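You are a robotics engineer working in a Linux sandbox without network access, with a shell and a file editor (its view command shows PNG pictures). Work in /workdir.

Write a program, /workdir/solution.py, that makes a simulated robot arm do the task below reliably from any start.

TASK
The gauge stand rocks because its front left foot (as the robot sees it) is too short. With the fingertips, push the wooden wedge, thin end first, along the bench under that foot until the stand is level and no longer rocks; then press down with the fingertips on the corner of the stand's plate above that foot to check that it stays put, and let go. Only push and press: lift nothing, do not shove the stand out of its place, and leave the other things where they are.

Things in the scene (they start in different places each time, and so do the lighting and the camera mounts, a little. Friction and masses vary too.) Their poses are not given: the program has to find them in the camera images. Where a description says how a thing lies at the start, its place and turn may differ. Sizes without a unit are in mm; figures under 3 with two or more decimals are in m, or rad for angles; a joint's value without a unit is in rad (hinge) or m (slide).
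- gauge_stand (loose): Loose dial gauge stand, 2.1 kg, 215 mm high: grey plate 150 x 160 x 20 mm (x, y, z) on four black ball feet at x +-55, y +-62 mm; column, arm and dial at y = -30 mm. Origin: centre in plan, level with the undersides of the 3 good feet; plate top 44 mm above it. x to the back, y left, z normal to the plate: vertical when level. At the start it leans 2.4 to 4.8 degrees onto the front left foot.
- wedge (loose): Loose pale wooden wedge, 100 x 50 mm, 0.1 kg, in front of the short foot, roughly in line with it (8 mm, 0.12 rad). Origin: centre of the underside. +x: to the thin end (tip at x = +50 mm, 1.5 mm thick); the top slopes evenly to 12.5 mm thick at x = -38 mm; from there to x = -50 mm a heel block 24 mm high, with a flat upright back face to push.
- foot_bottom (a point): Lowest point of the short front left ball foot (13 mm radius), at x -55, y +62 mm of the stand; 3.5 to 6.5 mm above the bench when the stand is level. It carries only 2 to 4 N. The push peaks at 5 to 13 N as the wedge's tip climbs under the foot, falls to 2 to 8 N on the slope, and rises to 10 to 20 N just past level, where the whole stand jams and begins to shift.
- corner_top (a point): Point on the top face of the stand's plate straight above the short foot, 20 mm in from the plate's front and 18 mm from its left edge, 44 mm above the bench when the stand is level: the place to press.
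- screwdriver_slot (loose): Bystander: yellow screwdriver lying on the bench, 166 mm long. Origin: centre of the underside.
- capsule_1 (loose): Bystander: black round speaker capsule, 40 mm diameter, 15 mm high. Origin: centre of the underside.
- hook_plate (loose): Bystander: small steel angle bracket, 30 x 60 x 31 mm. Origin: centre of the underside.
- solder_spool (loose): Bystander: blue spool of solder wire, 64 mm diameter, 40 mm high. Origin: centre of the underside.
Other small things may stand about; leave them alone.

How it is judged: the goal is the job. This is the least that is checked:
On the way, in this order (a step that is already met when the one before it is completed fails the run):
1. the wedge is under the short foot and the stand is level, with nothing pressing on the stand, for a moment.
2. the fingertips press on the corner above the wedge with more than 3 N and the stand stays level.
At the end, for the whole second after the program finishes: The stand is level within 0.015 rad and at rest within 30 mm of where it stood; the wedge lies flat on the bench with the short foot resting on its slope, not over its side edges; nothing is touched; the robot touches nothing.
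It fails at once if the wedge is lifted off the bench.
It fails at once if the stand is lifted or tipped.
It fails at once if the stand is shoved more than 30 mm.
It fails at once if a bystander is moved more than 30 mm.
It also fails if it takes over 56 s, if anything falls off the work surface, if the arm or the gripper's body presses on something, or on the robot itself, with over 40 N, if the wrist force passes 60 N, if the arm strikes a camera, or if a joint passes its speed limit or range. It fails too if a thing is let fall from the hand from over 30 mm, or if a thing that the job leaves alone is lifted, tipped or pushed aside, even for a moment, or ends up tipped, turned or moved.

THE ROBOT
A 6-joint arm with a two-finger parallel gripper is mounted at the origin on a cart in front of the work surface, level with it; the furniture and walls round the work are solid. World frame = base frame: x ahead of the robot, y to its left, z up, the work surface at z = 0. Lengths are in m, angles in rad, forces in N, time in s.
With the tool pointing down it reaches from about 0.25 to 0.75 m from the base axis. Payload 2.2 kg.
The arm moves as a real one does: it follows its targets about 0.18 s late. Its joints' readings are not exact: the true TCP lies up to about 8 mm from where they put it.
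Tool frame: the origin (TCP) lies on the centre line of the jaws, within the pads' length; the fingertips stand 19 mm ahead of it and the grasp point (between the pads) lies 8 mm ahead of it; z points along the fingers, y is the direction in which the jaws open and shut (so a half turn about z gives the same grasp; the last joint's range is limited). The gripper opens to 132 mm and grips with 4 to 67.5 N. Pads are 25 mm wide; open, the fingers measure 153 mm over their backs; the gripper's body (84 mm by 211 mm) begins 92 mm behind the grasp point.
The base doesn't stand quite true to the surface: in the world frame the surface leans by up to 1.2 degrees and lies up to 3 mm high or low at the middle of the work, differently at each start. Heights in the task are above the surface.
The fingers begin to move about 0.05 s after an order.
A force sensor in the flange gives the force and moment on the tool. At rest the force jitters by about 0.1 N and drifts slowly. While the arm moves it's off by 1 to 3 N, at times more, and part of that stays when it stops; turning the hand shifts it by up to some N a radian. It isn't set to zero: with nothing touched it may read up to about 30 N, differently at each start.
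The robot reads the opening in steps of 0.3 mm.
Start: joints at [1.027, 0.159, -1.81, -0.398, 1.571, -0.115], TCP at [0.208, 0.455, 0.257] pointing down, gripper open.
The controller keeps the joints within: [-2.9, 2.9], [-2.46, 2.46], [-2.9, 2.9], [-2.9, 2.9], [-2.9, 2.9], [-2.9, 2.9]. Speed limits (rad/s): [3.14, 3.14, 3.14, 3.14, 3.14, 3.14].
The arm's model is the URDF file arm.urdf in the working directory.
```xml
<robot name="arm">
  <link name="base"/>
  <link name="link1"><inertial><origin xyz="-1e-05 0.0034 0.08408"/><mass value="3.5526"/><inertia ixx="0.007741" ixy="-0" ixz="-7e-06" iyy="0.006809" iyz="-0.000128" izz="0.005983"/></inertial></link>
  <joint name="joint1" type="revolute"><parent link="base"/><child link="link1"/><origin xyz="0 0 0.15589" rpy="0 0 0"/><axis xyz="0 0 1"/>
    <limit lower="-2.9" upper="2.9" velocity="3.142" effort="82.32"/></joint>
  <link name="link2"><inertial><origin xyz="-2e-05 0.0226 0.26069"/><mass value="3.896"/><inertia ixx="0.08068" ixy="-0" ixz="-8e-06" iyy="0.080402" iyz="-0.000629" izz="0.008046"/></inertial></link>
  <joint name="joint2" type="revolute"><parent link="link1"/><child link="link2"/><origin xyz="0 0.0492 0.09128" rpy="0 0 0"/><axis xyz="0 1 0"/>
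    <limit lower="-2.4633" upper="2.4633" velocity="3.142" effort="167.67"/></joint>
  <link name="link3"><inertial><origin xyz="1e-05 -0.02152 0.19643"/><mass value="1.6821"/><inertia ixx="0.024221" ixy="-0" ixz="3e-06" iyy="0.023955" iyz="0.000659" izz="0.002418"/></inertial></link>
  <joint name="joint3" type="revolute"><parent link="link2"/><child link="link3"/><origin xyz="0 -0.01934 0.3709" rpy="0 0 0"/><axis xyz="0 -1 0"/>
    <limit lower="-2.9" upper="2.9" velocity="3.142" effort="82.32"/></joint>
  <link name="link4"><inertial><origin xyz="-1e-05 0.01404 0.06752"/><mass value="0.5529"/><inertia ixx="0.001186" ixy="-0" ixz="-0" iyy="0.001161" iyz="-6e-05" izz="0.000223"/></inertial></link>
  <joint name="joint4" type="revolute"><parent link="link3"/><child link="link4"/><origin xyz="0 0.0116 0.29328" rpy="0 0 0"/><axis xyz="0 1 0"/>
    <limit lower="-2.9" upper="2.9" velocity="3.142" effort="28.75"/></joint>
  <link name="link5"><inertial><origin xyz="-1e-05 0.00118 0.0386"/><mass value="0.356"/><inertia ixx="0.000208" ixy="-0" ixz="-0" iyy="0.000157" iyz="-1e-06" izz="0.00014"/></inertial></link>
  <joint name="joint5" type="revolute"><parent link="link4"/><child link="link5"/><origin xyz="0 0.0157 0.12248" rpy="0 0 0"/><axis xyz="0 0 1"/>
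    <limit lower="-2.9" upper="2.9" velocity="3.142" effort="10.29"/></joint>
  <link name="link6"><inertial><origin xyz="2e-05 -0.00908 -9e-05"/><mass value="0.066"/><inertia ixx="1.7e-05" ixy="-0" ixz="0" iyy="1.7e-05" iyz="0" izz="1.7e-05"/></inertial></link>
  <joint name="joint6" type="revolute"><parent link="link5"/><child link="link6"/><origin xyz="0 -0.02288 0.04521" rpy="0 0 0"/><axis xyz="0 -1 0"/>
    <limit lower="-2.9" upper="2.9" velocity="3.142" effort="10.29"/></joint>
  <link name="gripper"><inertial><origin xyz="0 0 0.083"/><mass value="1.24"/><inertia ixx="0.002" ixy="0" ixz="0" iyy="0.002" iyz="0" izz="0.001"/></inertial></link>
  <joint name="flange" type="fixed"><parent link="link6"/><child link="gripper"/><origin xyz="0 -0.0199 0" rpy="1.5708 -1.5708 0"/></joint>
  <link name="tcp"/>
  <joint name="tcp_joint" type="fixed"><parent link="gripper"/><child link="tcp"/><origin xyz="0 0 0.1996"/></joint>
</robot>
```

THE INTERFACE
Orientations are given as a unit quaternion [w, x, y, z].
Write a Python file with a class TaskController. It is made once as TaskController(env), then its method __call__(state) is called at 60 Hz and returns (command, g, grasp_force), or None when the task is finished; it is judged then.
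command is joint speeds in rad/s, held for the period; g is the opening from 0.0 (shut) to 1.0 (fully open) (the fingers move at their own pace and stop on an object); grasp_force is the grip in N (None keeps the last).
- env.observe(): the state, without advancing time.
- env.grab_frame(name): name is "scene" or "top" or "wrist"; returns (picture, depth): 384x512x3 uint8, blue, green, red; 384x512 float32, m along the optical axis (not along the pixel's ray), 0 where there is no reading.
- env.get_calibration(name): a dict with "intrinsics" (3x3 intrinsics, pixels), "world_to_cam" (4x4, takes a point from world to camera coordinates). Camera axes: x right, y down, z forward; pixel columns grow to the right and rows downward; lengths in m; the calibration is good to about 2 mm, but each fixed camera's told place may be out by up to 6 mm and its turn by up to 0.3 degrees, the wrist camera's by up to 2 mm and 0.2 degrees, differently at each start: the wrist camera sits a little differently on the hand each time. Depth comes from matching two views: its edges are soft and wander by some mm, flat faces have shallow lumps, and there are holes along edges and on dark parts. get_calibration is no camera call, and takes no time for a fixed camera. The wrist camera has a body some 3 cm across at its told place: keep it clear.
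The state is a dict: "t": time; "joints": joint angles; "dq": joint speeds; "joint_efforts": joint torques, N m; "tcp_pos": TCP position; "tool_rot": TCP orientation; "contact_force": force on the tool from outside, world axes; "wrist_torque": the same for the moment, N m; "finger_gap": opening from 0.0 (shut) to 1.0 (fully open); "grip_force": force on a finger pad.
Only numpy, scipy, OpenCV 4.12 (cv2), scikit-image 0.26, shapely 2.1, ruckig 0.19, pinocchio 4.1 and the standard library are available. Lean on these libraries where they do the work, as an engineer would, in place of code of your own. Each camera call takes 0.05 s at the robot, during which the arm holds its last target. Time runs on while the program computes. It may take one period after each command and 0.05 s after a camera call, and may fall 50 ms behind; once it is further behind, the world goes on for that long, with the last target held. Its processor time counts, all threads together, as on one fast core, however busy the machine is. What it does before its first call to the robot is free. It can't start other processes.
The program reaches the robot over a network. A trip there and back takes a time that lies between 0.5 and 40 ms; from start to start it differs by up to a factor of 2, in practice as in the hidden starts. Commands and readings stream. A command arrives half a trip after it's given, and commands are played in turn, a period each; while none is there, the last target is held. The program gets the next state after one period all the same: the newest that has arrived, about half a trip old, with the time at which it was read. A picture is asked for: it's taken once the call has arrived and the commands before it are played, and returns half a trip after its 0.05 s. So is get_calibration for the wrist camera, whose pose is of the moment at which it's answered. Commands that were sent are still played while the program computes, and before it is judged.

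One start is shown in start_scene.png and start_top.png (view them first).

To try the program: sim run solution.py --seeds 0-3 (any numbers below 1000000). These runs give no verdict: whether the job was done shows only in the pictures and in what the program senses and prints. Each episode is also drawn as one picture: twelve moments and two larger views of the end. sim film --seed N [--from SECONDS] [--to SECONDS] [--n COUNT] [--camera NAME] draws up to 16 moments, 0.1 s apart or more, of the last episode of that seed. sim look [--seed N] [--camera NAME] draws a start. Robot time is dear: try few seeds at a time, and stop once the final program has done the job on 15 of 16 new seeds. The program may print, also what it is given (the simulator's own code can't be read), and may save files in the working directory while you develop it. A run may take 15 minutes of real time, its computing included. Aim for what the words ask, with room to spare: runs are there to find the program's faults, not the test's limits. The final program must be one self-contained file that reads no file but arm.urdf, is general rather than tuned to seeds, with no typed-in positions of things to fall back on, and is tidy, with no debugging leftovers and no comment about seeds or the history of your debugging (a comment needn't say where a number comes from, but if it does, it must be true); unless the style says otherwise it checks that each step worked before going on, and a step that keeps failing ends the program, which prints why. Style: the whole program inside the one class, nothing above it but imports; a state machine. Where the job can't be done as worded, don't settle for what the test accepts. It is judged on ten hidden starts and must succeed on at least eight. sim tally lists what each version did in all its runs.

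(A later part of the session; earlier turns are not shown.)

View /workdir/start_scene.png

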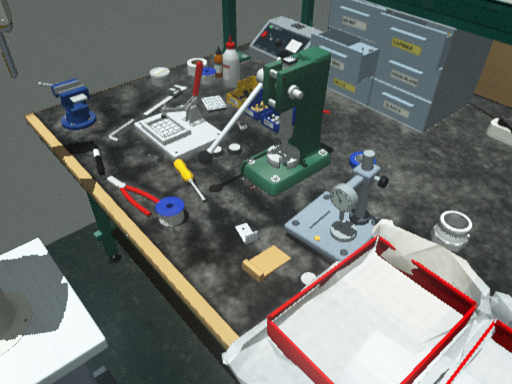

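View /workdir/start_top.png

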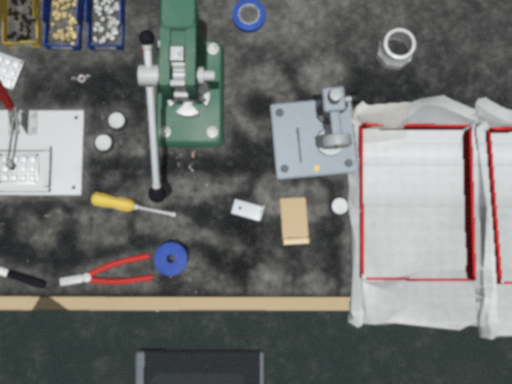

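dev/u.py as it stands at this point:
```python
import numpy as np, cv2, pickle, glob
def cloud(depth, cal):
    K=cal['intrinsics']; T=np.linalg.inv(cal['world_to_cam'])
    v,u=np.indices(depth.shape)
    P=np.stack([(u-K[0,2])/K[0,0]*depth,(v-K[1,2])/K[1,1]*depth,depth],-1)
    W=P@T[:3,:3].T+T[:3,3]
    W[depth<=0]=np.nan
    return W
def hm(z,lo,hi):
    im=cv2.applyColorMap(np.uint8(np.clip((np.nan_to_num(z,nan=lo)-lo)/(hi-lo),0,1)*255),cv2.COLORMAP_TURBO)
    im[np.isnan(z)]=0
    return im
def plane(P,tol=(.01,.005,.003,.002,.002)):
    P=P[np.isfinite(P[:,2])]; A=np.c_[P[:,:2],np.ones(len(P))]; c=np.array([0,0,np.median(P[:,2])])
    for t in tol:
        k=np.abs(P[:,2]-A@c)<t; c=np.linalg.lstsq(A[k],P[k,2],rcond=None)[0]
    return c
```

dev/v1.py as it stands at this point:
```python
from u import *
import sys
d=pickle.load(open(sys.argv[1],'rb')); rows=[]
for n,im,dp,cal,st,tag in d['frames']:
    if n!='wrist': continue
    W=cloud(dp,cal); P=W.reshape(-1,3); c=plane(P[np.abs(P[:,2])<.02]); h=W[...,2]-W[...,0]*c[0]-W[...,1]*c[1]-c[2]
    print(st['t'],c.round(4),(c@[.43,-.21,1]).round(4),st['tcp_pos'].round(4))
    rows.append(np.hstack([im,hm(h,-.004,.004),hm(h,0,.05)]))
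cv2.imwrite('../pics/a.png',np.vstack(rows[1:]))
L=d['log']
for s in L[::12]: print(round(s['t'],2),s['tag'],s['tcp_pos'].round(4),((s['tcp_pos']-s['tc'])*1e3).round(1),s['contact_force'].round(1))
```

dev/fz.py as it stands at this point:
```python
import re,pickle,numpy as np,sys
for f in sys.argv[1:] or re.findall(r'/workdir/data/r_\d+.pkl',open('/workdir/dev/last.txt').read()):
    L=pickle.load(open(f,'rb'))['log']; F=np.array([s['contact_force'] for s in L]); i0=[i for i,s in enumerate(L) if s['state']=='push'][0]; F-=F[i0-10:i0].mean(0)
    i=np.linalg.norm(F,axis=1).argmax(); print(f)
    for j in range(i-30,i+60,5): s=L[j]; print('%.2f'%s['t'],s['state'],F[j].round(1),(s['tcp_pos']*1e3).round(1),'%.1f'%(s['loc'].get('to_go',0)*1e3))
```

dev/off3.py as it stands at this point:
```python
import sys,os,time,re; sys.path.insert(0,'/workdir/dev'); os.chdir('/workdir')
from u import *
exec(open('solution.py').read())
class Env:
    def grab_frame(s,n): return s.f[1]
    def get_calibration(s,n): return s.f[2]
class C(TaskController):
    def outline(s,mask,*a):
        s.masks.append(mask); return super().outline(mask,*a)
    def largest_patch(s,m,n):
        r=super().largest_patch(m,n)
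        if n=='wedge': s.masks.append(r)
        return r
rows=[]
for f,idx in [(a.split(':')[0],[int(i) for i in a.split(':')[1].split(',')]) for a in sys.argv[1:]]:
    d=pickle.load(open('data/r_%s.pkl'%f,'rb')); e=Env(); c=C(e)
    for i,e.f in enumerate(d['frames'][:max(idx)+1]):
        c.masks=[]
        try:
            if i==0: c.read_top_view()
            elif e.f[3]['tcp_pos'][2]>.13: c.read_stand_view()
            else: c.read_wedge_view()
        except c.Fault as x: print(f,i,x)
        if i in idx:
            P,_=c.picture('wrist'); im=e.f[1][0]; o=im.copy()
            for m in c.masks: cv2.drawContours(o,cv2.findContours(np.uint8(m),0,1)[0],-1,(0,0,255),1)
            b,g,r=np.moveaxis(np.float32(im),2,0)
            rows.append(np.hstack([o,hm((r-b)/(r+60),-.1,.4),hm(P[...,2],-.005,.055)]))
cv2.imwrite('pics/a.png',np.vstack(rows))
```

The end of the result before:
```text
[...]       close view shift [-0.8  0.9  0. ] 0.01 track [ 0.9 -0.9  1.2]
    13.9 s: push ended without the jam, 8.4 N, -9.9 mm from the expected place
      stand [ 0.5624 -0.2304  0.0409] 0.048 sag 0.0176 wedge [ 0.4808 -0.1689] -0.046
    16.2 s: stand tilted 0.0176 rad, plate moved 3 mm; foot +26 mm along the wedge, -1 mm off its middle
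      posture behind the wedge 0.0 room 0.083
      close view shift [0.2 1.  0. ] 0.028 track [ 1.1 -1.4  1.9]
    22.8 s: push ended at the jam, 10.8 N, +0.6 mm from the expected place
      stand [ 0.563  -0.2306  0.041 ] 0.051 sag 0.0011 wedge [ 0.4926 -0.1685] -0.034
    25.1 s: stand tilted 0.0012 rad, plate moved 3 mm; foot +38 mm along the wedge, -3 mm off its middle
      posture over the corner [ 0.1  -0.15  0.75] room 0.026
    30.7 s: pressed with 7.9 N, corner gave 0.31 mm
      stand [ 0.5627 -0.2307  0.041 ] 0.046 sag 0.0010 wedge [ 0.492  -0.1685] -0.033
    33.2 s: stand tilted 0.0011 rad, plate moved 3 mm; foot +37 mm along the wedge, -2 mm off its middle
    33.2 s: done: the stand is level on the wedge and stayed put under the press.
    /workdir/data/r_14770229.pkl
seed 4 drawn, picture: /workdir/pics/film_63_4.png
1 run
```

```bash
cd /workdir; sim run solution.py --seeds 200-207 | tee dev/fin1.txt | grep -v drawn
```

```text
seed 200: ran (27.53 s, 0.57 s of it while the program computed)
  peaks (forces smoothed over 0.04 s; joint_speed as a share of its limit): {'wrist_N': 15.42, 'joint_speed': 0.49}
  printed:
    3.5 s: stand tilted 0.0612 rad, plate moved 0 mm; foot -35 mm along the wedge, +10 mm off its middle
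    16.3 s: push ended at the jam, 9.3 N, +2.9 mm from the expected place
    18.7 s: stand tilted 0.0015 rad, plate moved 2 mm; foot +29 mm along the wedge, +0 mm off its middle
    24.1 s: pressed with 7.4 N, corner gave 0.47 mm
    26.2 s: stand tilted 0.0020 rad, plate moved 2 mm; foot +30 mm along the wedge, -2 mm off its middle
    26.2 s: done: the stand is level on the wedge and stayed put under the press.
seed 201: ran (27.27 s, 0.49 s of it while the program computed)
  peaks (forces smoothed over 0.04 s; joint_speed as a share of its limit): {'wrist_N': 11.97, 'joint_speed': 0.53}
  printed:
    3.5 s: stand tilted 0.0656 rad, plate moved 0 mm; foot -37 mm along the wedge, -2 mm off its middle
    16.8 s: push ended at the jam, 8.0 N, +2.4 mm from the expected place
    19.1 s: stand tilted 0.0018 rad, plate moved 2 mm; foot +32 mm along the wedge, +2 mm off its middle
    23.8 s: pressed with 7.4 N, corner gave 0.59 mm
    26.0 s: stand tilted 0.0019 rad, plate moved 2 mm; foot +32 mm along the wedge, +2 mm off its middle
    26.0 s: done: the stand is level on the wedge and stayed put under the press.
seed 202: ran (31.03 s, 0.51 s of it while the program computed)
  peaks (forces smoothed over 0.04 s; joint_speed as a share of its limit): {'wrist_N': 16.46, 'joint_speed': 0.52}
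  printed:
    3.6 s: stand tilted 0.0733 rad, plate moved 0 mm; foot -26 mm along the wedge, +5 mm off its middle
    17.3 s: push ended at the jam, 10.6 N, +4.0 mm from the expected place
    19.7 s: stand tilted 0.0021 rad, plate moved 2 mm; foot +37 mm along the wedge, +2 mm off its middle
    26.2 s: pressed with 8.1 N, corner gave 0.17 mm
    29.7 s: stand tilted 0.0016 rad, plate moved 2 mm; foot +37 mm along the wedge, +0 mm off its middle
    29.7 s: done: the stand is level on the wedge and stayed put under the press.
seed 203: ran (27.92 s, 0.54 s of it while the program computed)
  peaks (forces smoothed over 0.04 s; joint_speed as a share of its limit): {'wrist_N': 12.03, 'joint_speed': 0.49}
  printed:
    3.4 s: stand tilted 0.0520 rad, plate moved 0 mm; foot -23 mm along the wedge, -6 mm off its middle
    14.7 s: push ended at the jam, 8.4 N, +3.2 mm from the expected place
    17.0 s: stand tilted 0.0009 rad, plate moved 2 mm; foot +24 mm along the wedge, +1 mm off its middle
    23.2 s: pressed with 7.9 N, corner gave 0.19 mm
    26.6 s: stand tilted 0.0012 rad, plate moved 2 mm; foot +24 mm along the wedge, +0 mm off its middle
    26.6 s: done: the stand is level on the wedge and stayed put under the press.
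seed 204: ran (25.82 s, 0.43 s of it while the program computed)
  peaks (forces smoothed over 0.04 s; joint_speed as a share of its limit): {'wrist_N': 11.82, 'joint_speed': 0.61}
  printed:
    3.5 s: stand tilted 0.0560 rad, plate moved 0 mm; foot -25 mm along the wedge, +8 mm off its middle
    15.3 s: push ended at the jam, 9.2 N, +2.7 mm from the expected place
    17.6 s: stand tilted 0.0006 rad, plate moved 2 mm; foot +26 mm along the wedge, -1 mm off its middle
    22.4 s: pressed with 7.7 N, corner gave 0.53 mm
    24.5 s: stand tilted 0.0008 rad, plate moved 3 mm; foot +26 mm along the wedge, -1 mm off its middle
    24.5 s: done: the stand is level on the wedge and stayed put under the press.
seed 205: ran (27.17 s, 0.42 s of it while the program computed)
  peaks (forces smoothed over 0.04 s; joint_speed as a share of its limit): {'wrist_N': 13.21, 'joint_speed': 0.5}
  printed:
    3.5 s: stand tilted 0.0419 rad, plate moved 0 mm; foot -28 mm along the wedge, -9 mm off its middle
    13.7 s: push ended at the jam, 10.2 N, +1.2 mm from the expected place
    16.0 s: stand tilted 0.0018 rad, plate moved 2 mm; foot +17 mm along the wedge, +1 mm off its middle
    22.7 s: pressed with 8.0 N, corner gave 0.19 mm
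    25.9 s: stand tilted 0.0012 rad, plate moved 2 mm; foot +17 mm along the wedge, +2 mm off its middle
    25.9 s: done: the stand is level on the wedge and stayed put under the press.
seed 206: ran (28.97 s, 0.43 s of it while the program computed)
  peaks (forces smoothed over 0.04 s; joint_speed as a share of its limit): {'wrist_N': 14.65, 'joint_speed': 0.5}
  printed:
    3.3 s: stand tilted 0.0696 rad, plate moved 0 mm; foot -30 mm along the wedge, -3 mm off its middle
    16.3 s: push ended at the jam, 9.3 N, +1.9 mm from the expected place
    18.7 s: stand tilted 0.0014 rad, plate moved 2 mm; foot +34 mm along the wedge, -2 mm off its middle
    24.5 s: pressed with 8.2 N, corner gave 0.25 mm
    27.7 s: stand tilted 0.0002 rad, plate moved 2 mm; foot +34 mm along the wedge, -3 mm off its middle
    27.7 s: done: the stand is level on the wedge and stayed put under the press.
seed 207: ran (28.77 s, 0.44 s of it while the program computed)
  peaks (forces smoothed over 0.04 s; joint_speed as a share of its limit): {'wrist_N': 13.54, 'joint_speed': 0.58}
  printed:
    3.5 s: stand tilted 0.0697 rad, plate moved 0 mm; foot -38 mm along the wedge, -7 mm off its middle
    17.0 s: push ended at the jam, 10.3 N, +1.7 mm from the expected place
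    19.3 s: stand tilted 0.0007 rad, plate moved 3 mm; foot +35 mm along the wedge, +1 mm off its middle
    25.0 s: pressed with 7.7 N, corner gave 0.44 mm
    27.5 s: stand tilted 0.0011 rad, plate moved 2 mm; foot +36 mm along the wedge, -0 mm off its middle
    27.5 s: done: the stand is level on the wedge and stayed put under the press.
8 run
```

```bash
cd /workdir; sim run solution.py --seeds 208-215 | tee dev/fin2.txt | grep -v drawn; python - <<'E'
import re,cv2,numpy as np
fs=re.findall(r'/workdir/pics/film\S+png',open('dev/fin1.txt').read()+open('dev/fin2.txt').read())
ims=[]
for f in fs:
    I=cv2.resize(cv2.imread(f)[675:,:600],(480,360)); cv2.putText(I,f[-7:-4],(10,350),0,.8,(0,255,255),2); ims.append(I)
cv2.imwrite('pics/a.png',np.vstack([np.hstack(ims[i:i+4]) for i in range(0,16,4)]))
E
sim film --seed 205 --from 21 --to 22.6 --n 2 --camera wrist; sim film --seed 201 --from 8 --to 24 --n 9 --camera wrist; sim tally
```

View /workdir/pics/a.png

```text
seed 208: ran (30.22 s, 0.45 s of it while the program computed)
  peaks (forces smoothed over 0.04 s; joint_speed as a share of its limit): {'wrist_N': 14.09, 'joint_speed': 0.52}
  printed:
    3.7 s: stand tilted 0.0609 rad, plate moved 0 mm; foot -23 mm along the wedge, +3 mm off its middle
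    16.1 s: push ended at the jam, 11.8 N, +3.8 mm from the expected place
    18.5 s: stand tilted 0.0006 rad, plate moved 2 mm; foot +30 mm along the wedge, +3 mm off its middle
    25.4 s: pressed with 8.1 N, corner gave 0.18 mm
    28.9 s: stand tilted 0.0005 rad, plate moved 2 mm; foot +30 mm along the wedge, +3 mm off its middle
    28.9 s: done: the stand is level on the wedge and stayed put under the press.
seed 209: ran (28.84 s, 0.45 s of it while the program computed)
  peaks (forces smoothed over 0.04 s; joint_speed as a share of its limit): {'wrist_N': 13.32, 'joint_speed': 0.52}
  printed:
    3.6 s: stand tilted 0.0669 rad, plate moved 0 mm; foot -39 mm along the wedge, -7 mm off its middle
    17.3 s: push ended at the jam, 8.9 N, +2.6 mm from the expected place
    19.6 s: stand tilted 0.0010 rad, plate moved 3 mm; foot +33 mm along the wedge, -0 mm off its middle
    25.4 s: pressed with 7.4 N, corner gave 0.52 mm
    27.5 s: stand tilted 0.0010 rad, plate moved 3 mm; foot +34 mm along the wedge, -0 mm off its middle
    27.5 s: done: the stand is level on the wedge and stayed put under the press.
seed 210: ran (25.57 s, 0.45 s of it while the program computed)
  peaks (forces smoothed over 0.04 s; joint_speed as a share of its limit): {'wrist_N': 9.51, 'joint_speed': 0.58}
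  printed:
    3.5 s: stand tilted 0.0405 rad, plate moved 0 mm; foot -35 mm along the wedge, -4 mm off its middle
    14.4 s: push ended at the jam, 6.6 N, +3.6 mm from the expected place
    16.7 s: stand tilted 0.0007 rad, plate moved 2 mm; foot +16 mm along the wedge, -0 mm off its middle
    21.9 s: pressed with 7.9 N, corner gave 0.45 mm
    24.3 s: stand tilted 0.0007 rad, plate moved 1 mm; foot +17 mm along the wedge, -0 mm off its middle
    24.3 s: done: the stand is level on the wedge and stayed put under the press.
seed 211: ran (25.91 s, 0.45 s of it while the program computed)
  peaks (forces smoothed over 0.04 s; joint_speed as a share of its limit): {'wrist_N': 12.89, 'joint_speed': 0.58}
  printed:
    3.5 s: stand tilted 0.0519 rad, plate moved 0 mm; foot -19 mm along the wedge, +0 mm off its middle
    14.2 s: push ended at the jam, 9.3 N, +1.9 mm from the expected place
    16.5 s: stand tilted 0.0009 rad, plate moved 2 mm; foot +24 mm along the wedge, +2 mm off its middle
    22.2 s: pressed with 8.0 N, corner gave 0.33 mm
    24.6 s: stand tilted 0.0007 rad, plate moved 2 mm; foot +24 mm along the wedge, +0 mm off its middle
    24.6 s: done: the stand is level on the wedge and stayed put under the press.
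seed 212: ran (27.69 s, 0.38 s of it while the program computed)
  peaks (forces smoothed over 0.04 s; joint_speed as a share of its limit): {'wrist_N': 16.39, 'joint_speed': 0.53}
  printed:
    3.6 s: stand tilted 0.0511 rad, plate moved 0 mm; foot -52 mm along the wedge, -5 mm off its middle
    16.9 s: push ended at the jam, 10.1 N, +4.0 mm from the expected place
    19.2 s: stand tilted 0.0011 rad, plate moved 2 mm; foot +22 mm along the wedge, +1 mm off its middle
    24.2 s: pressed with 7.4 N, corner gave 0.51 mm
    26.4 s: stand tilted 0.0009 rad, plate moved 2 mm; foot +22 mm along the wedge, -0 mm off its middle
    26.4 s: done: the stand is level on the wedge and stayed put under the press.
seed 213: ran (29.53 s, 0.43 s of it while the program computed)
  peaks (forces smoothed over 0.04 s; joint_speed as a share of its limit): {'wrist_N': 13.95, 'joint_speed': 0.52}
  printed:
    3.4 s: stand tilted 0.0551 rad, plate moved 0 mm; foot -39 mm along the wedge, -8 mm off its middle
    16.1 s: push ended at the jam, 9.9 N, +3.5 mm from the expected place
    18.5 s: stand tilted 0.0018 rad, plate moved 2 mm; foot +25 mm along the wedge, +0 mm off its middle
    25.1 s: pressed with 8.1 N, corner gave 0.28 mm
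    28.2 s: stand tilted 0.0025 rad, plate moved 2 mm; foot +26 mm along the wedge, -0 mm off its middle
    28.2 s: done: the stand is level on the wedge and stayed put under the press.
seed 214: ran (27.66 s, 0.53 s of it while the program computed)
  peaks (forces smoothed over 0.04 s; joint_speed as a share of its limit): {'wrist_N': 10.71, 'joint_speed': 0.51}
  printed:
    3.5 s: stand tilted 0.0553 rad, plate moved 0 mm; foot -26 mm along the wedge, -9 mm off its middle
    15.3 s: push ended at the jam, 8.4 N, +3.1 mm from the expected place
    17.6 s: stand tilted 0.0003 rad, plate moved 2 mm; foot +26 mm along the wedge, -0 mm off its middle
    23.6 s: pressed with 7.5 N, corner gave 0.38 mm
    26.4 s: stand tilted 0.0022 rad, plate moved 2 mm; foot +26 mm along the wedge, +1 mm off its middle
    26.4 s: done: the stand is level on the wedge and stayed put under the press.
seed 215: ran (27.12 s, 0.44 s of it while the program computed)
  peaks (forces smoothed over 0.04 s; joint_speed as a share of its limit): {'wrist_N': 11.37, 'joint_speed': 0.53}
  printed:
    3.7 s: stand tilted 0.0601 rad, plate moved 0 mm; foot -26 mm along the wedge, +2 mm off its middle
    15.8 s: push ended at the jam, 9.3 N, +2.6 mm from the expected place
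    18.2 s: stand tilted 0.0014 rad, plate moved 2 mm; foot +28 mm along the wedge, +3 mm off its middle
    23.6 s: pressed with 7.1 N, corner gave 0.50 mm
    25.8 s: stand tilted 0.0017 rad, plate moved 2 mm; foot +28 mm along the wedge, +2 mm off its middle
    25.8 s: done: the stand is level on the wedge and stayed put under the press.
8 run
picture: /workdir/pics/part_2_205.png
picture: /workdir/pics/part_3_201.png
versions 1-1: 3 runs
version 2, dev/probe1.py: 2 runs, on seeds 0-1; peak wrist force 52 N, highest fall 0 mm, largest shift of a thing to be left alone 0 mm
version 3, dev/logged.py: 3 runs, on seeds 0-2; peak wrist force 32 N, highest fall 0 mm, largest shift of a thing to be left alone 17 mm
version 4, dev/probe2.py: 30 runs, on seeds 10-39; peak wrist force 0 N, highest fall 0 mm, largest shift of a thing to be left alone 0 mm
version 5, dev/logged.py: 4 runs, on seeds 12,19,22,28; peak wrist force 20 N, highest fall 0 mm, largest shift of a thing to be left alone 11 mm
version 6, dev/logged.py: 4 runs, on seeds 11,22,28,35; peak wrist force 17 N, highest fall 0 mm, largest shift of a thing to be left alone 16 mm
version 7, dev/short.py: 1 runs, on seeds 3; peak wrist force 21 N, highest fall 0 mm, largest shift of a thing to be left alone 14 mm
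version 8, solution.py: 8 runs, on seeds 100-107; peak wrist force 29 N, highest fall 0 mm, largest shift of a thing to be left alone 16 mm
version 9, dev/logged.py: 1 runs, on seeds 101; peak wrist force 29 N, highest fall 0 mm, largest shift of a thing to be left alone 13 mm
version 10, dev/logged.py: 3 runs, on seeds 11,101,104; peak wrist force 25 N, highest fall 0 mm, largest shift of a thing to be left alone 13 mm
version 11, dev/logged.py: 3 runs, on seeds 11,101,104; peak wrist force 18 N, highest fall 0 mm, largest shift of a thing to be left alone 13 mm
version 12, dev/short.py: 1 runs, on seeds 4; peak wrist force 18 N, highest fall 0 mm, largest shift of a thing to be left alone 16 mm
version 13, solution.py as it stands: 16 runs, on seeds 200-215; peak wrist force 16 N, highest fall 0 mm, largest shift of a thing to be left alone 15 mm
```

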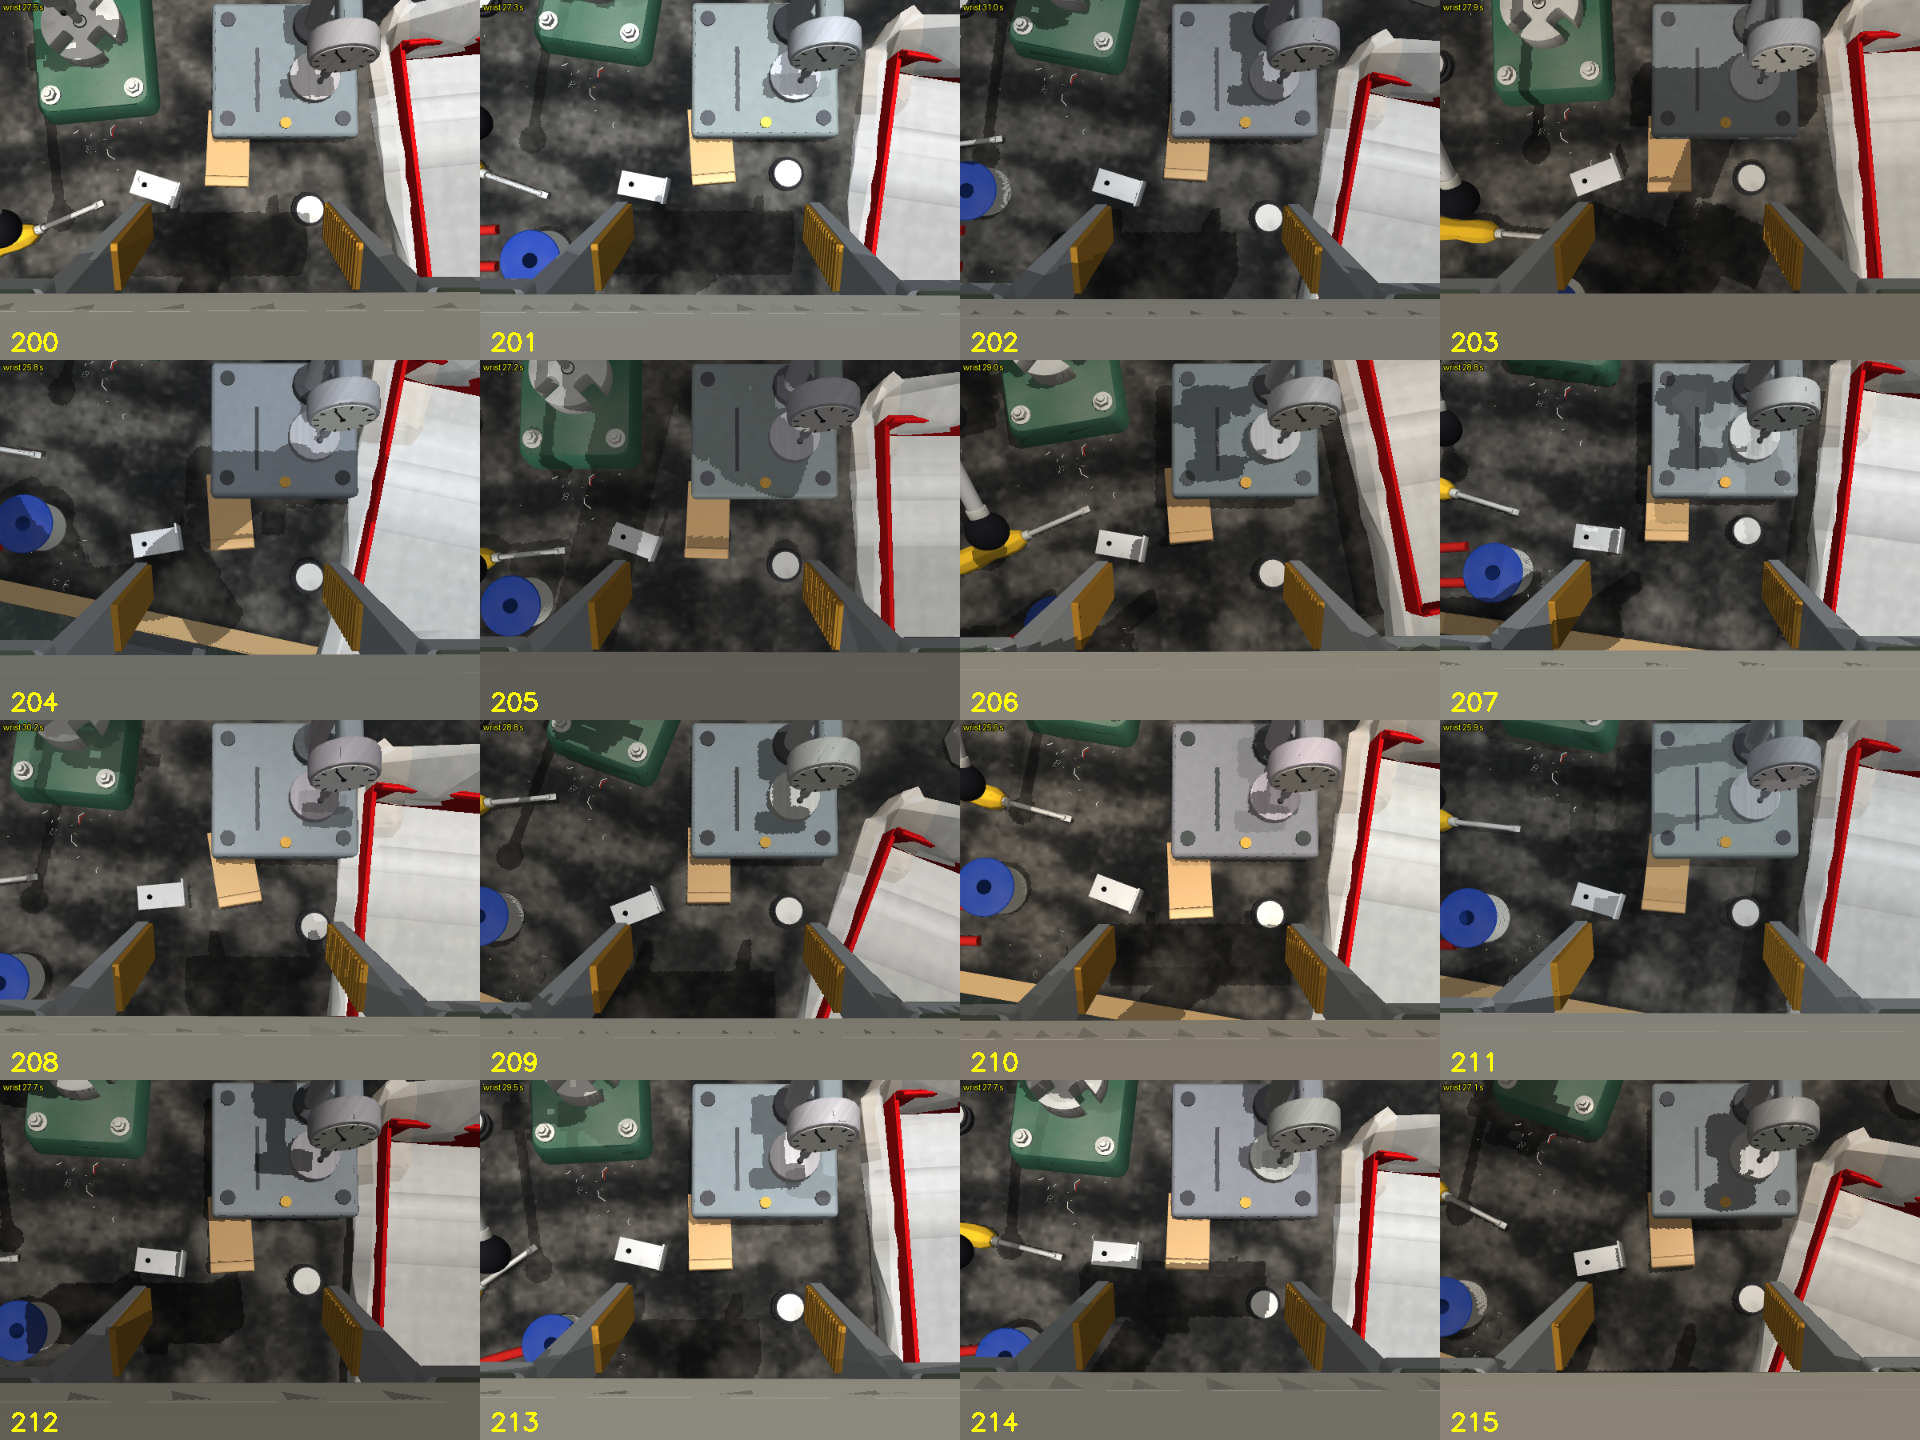

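```bash
cd /workdir; cat > dev/by.py <<'E'
import sys,os; sys.path.insert(0,'/workdir/dev'); os.chdir('/workdir')
from u import *
from scipy import ndimage
exec(open('solution.py').read())
class Env:
    def grab_frame(s,n): return s.f[1]
    def get_calibration(s,n): return s.f[2]
rows=[]
for f in ['14699260','14697986','14700420','14770229']:
    d=pickle.load(open('data/r_%s.pkl'%f,'rb')); e=Env(); c=TaskController(e); e.f=d['frames'][0]; c.read_top_view(); I=[]
    for e.f in (d['frames'][1],d['frames'][-1]):
        c.read_stand_view(); P,_=c.picture('wrist'); P=P[np.isfinite(P[...,2])&(P[...,2]<.06)]
        H=np.zeros((480,480)); i=np.int32((0.78-P[:,0])*1e3); j=np.int32((0.12-P[:,1])*1e3); k=(i>=0)&(i<480)&(j>=0)&(j<480); np.maximum.at(H,(i[k],j[k]),P[k,2]); I.append(np.uint8(np.clip(ndimage.grey_closing(H,3)/.025,0,1)*255))
    rows.append(np.dstack([I[1],I[1],I[0]]))
cv2.imwrite('pics/a.png',np.vstack([np.hstack(rows[:2]),np.hstack(rows[2:])]))
E
python dev/by.py; for p in "0.0615 13" "0.0649 14" "0.0735 16" "0.0541 11" "0.0761 16" "0.0733 15"; do python -c "a,b='$p'.split();print(round(float(a)*215,1),b)"; done
```

View /workdir/pics/a.png

View /workdir/pics/part_3_201.png

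View /workdir/pics/part_2_205.png

```text
13.2 13
14.0 14
15.8 16
11.6 11
16.4 16
15.8 15
```

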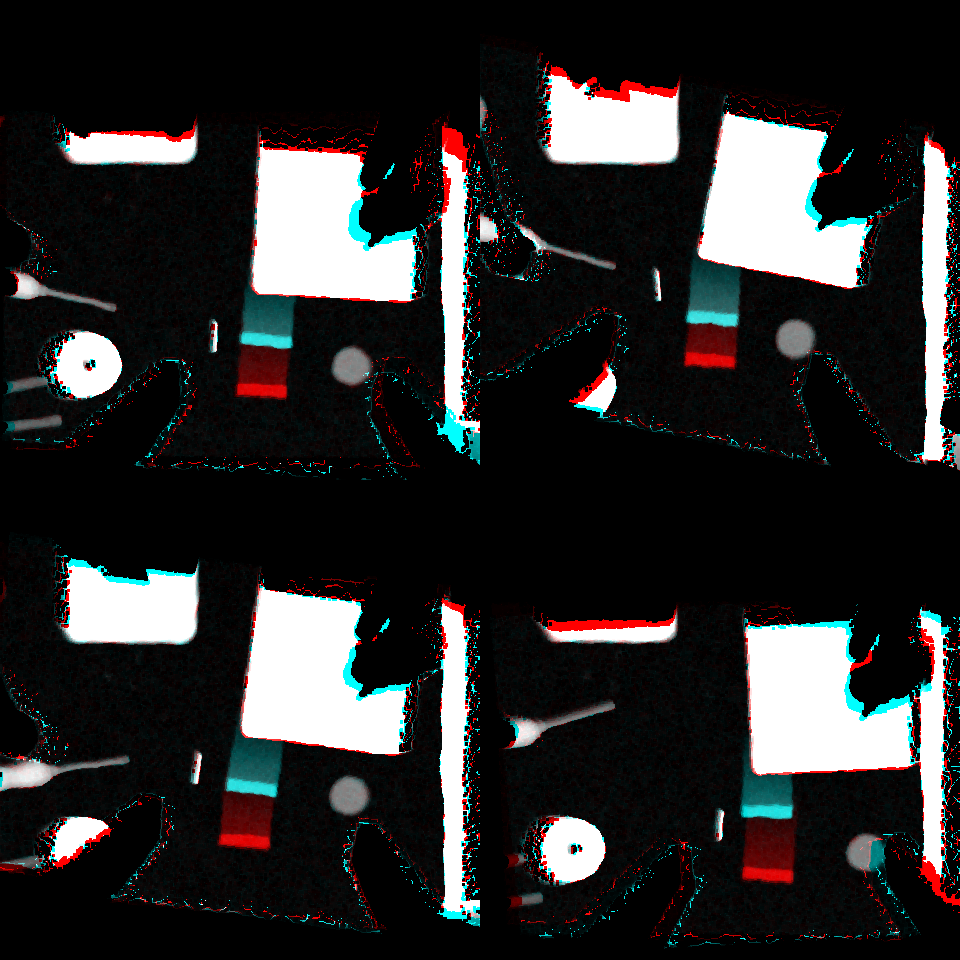

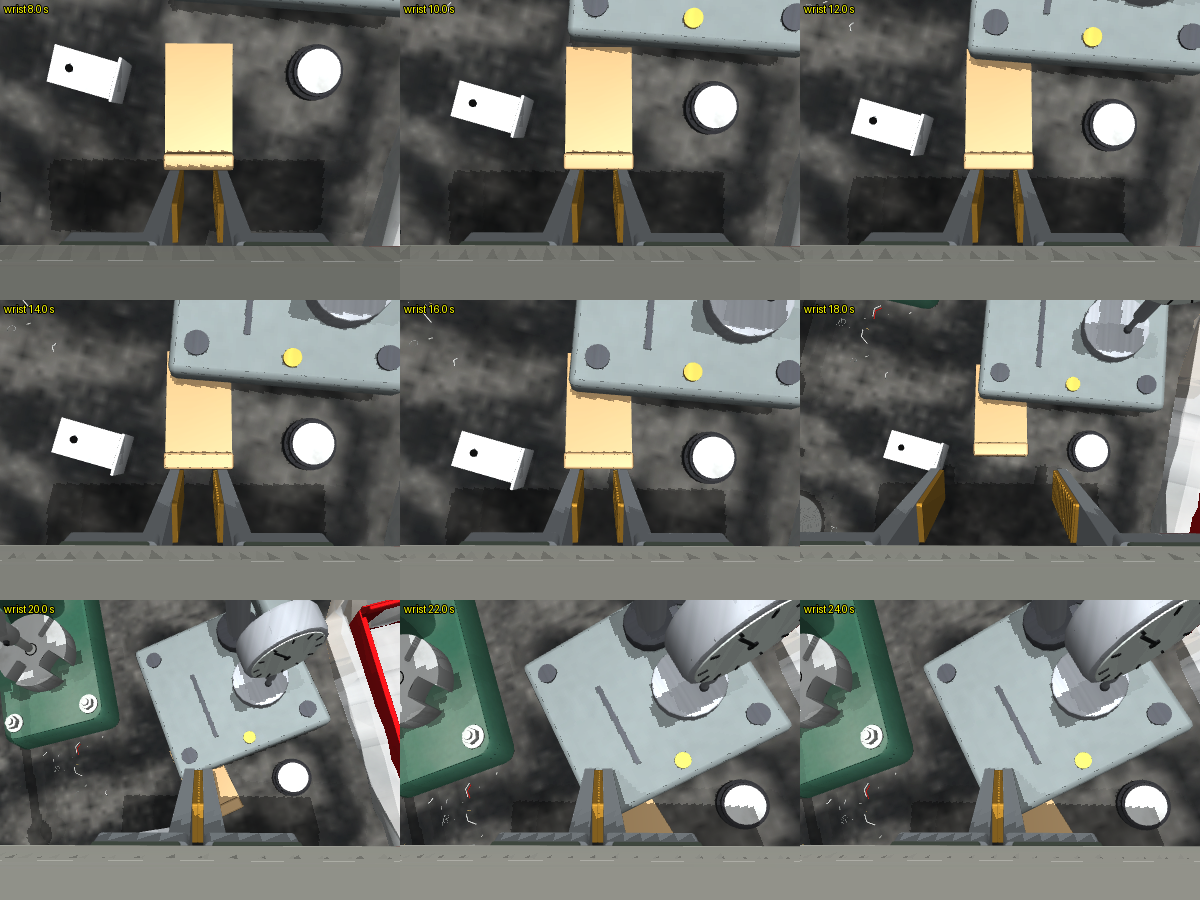

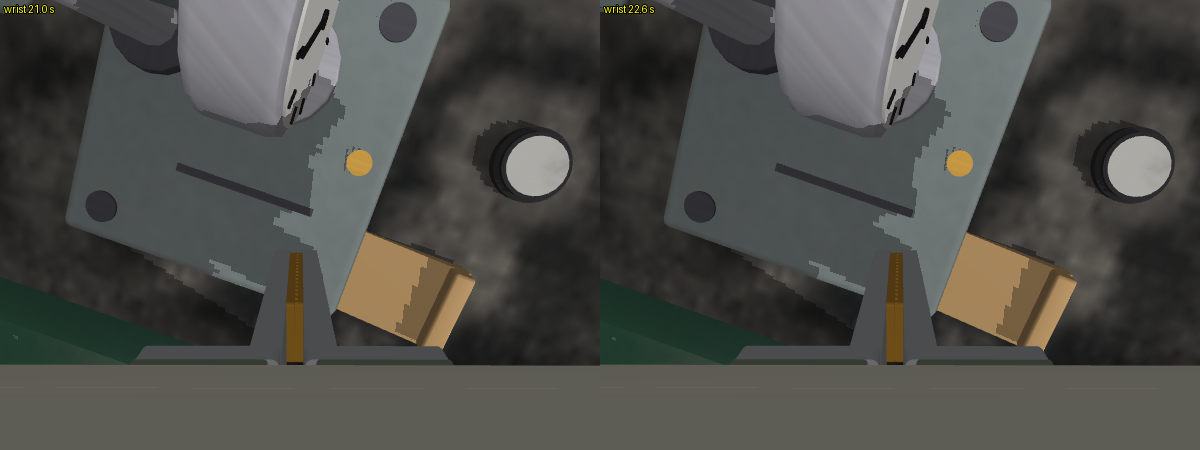

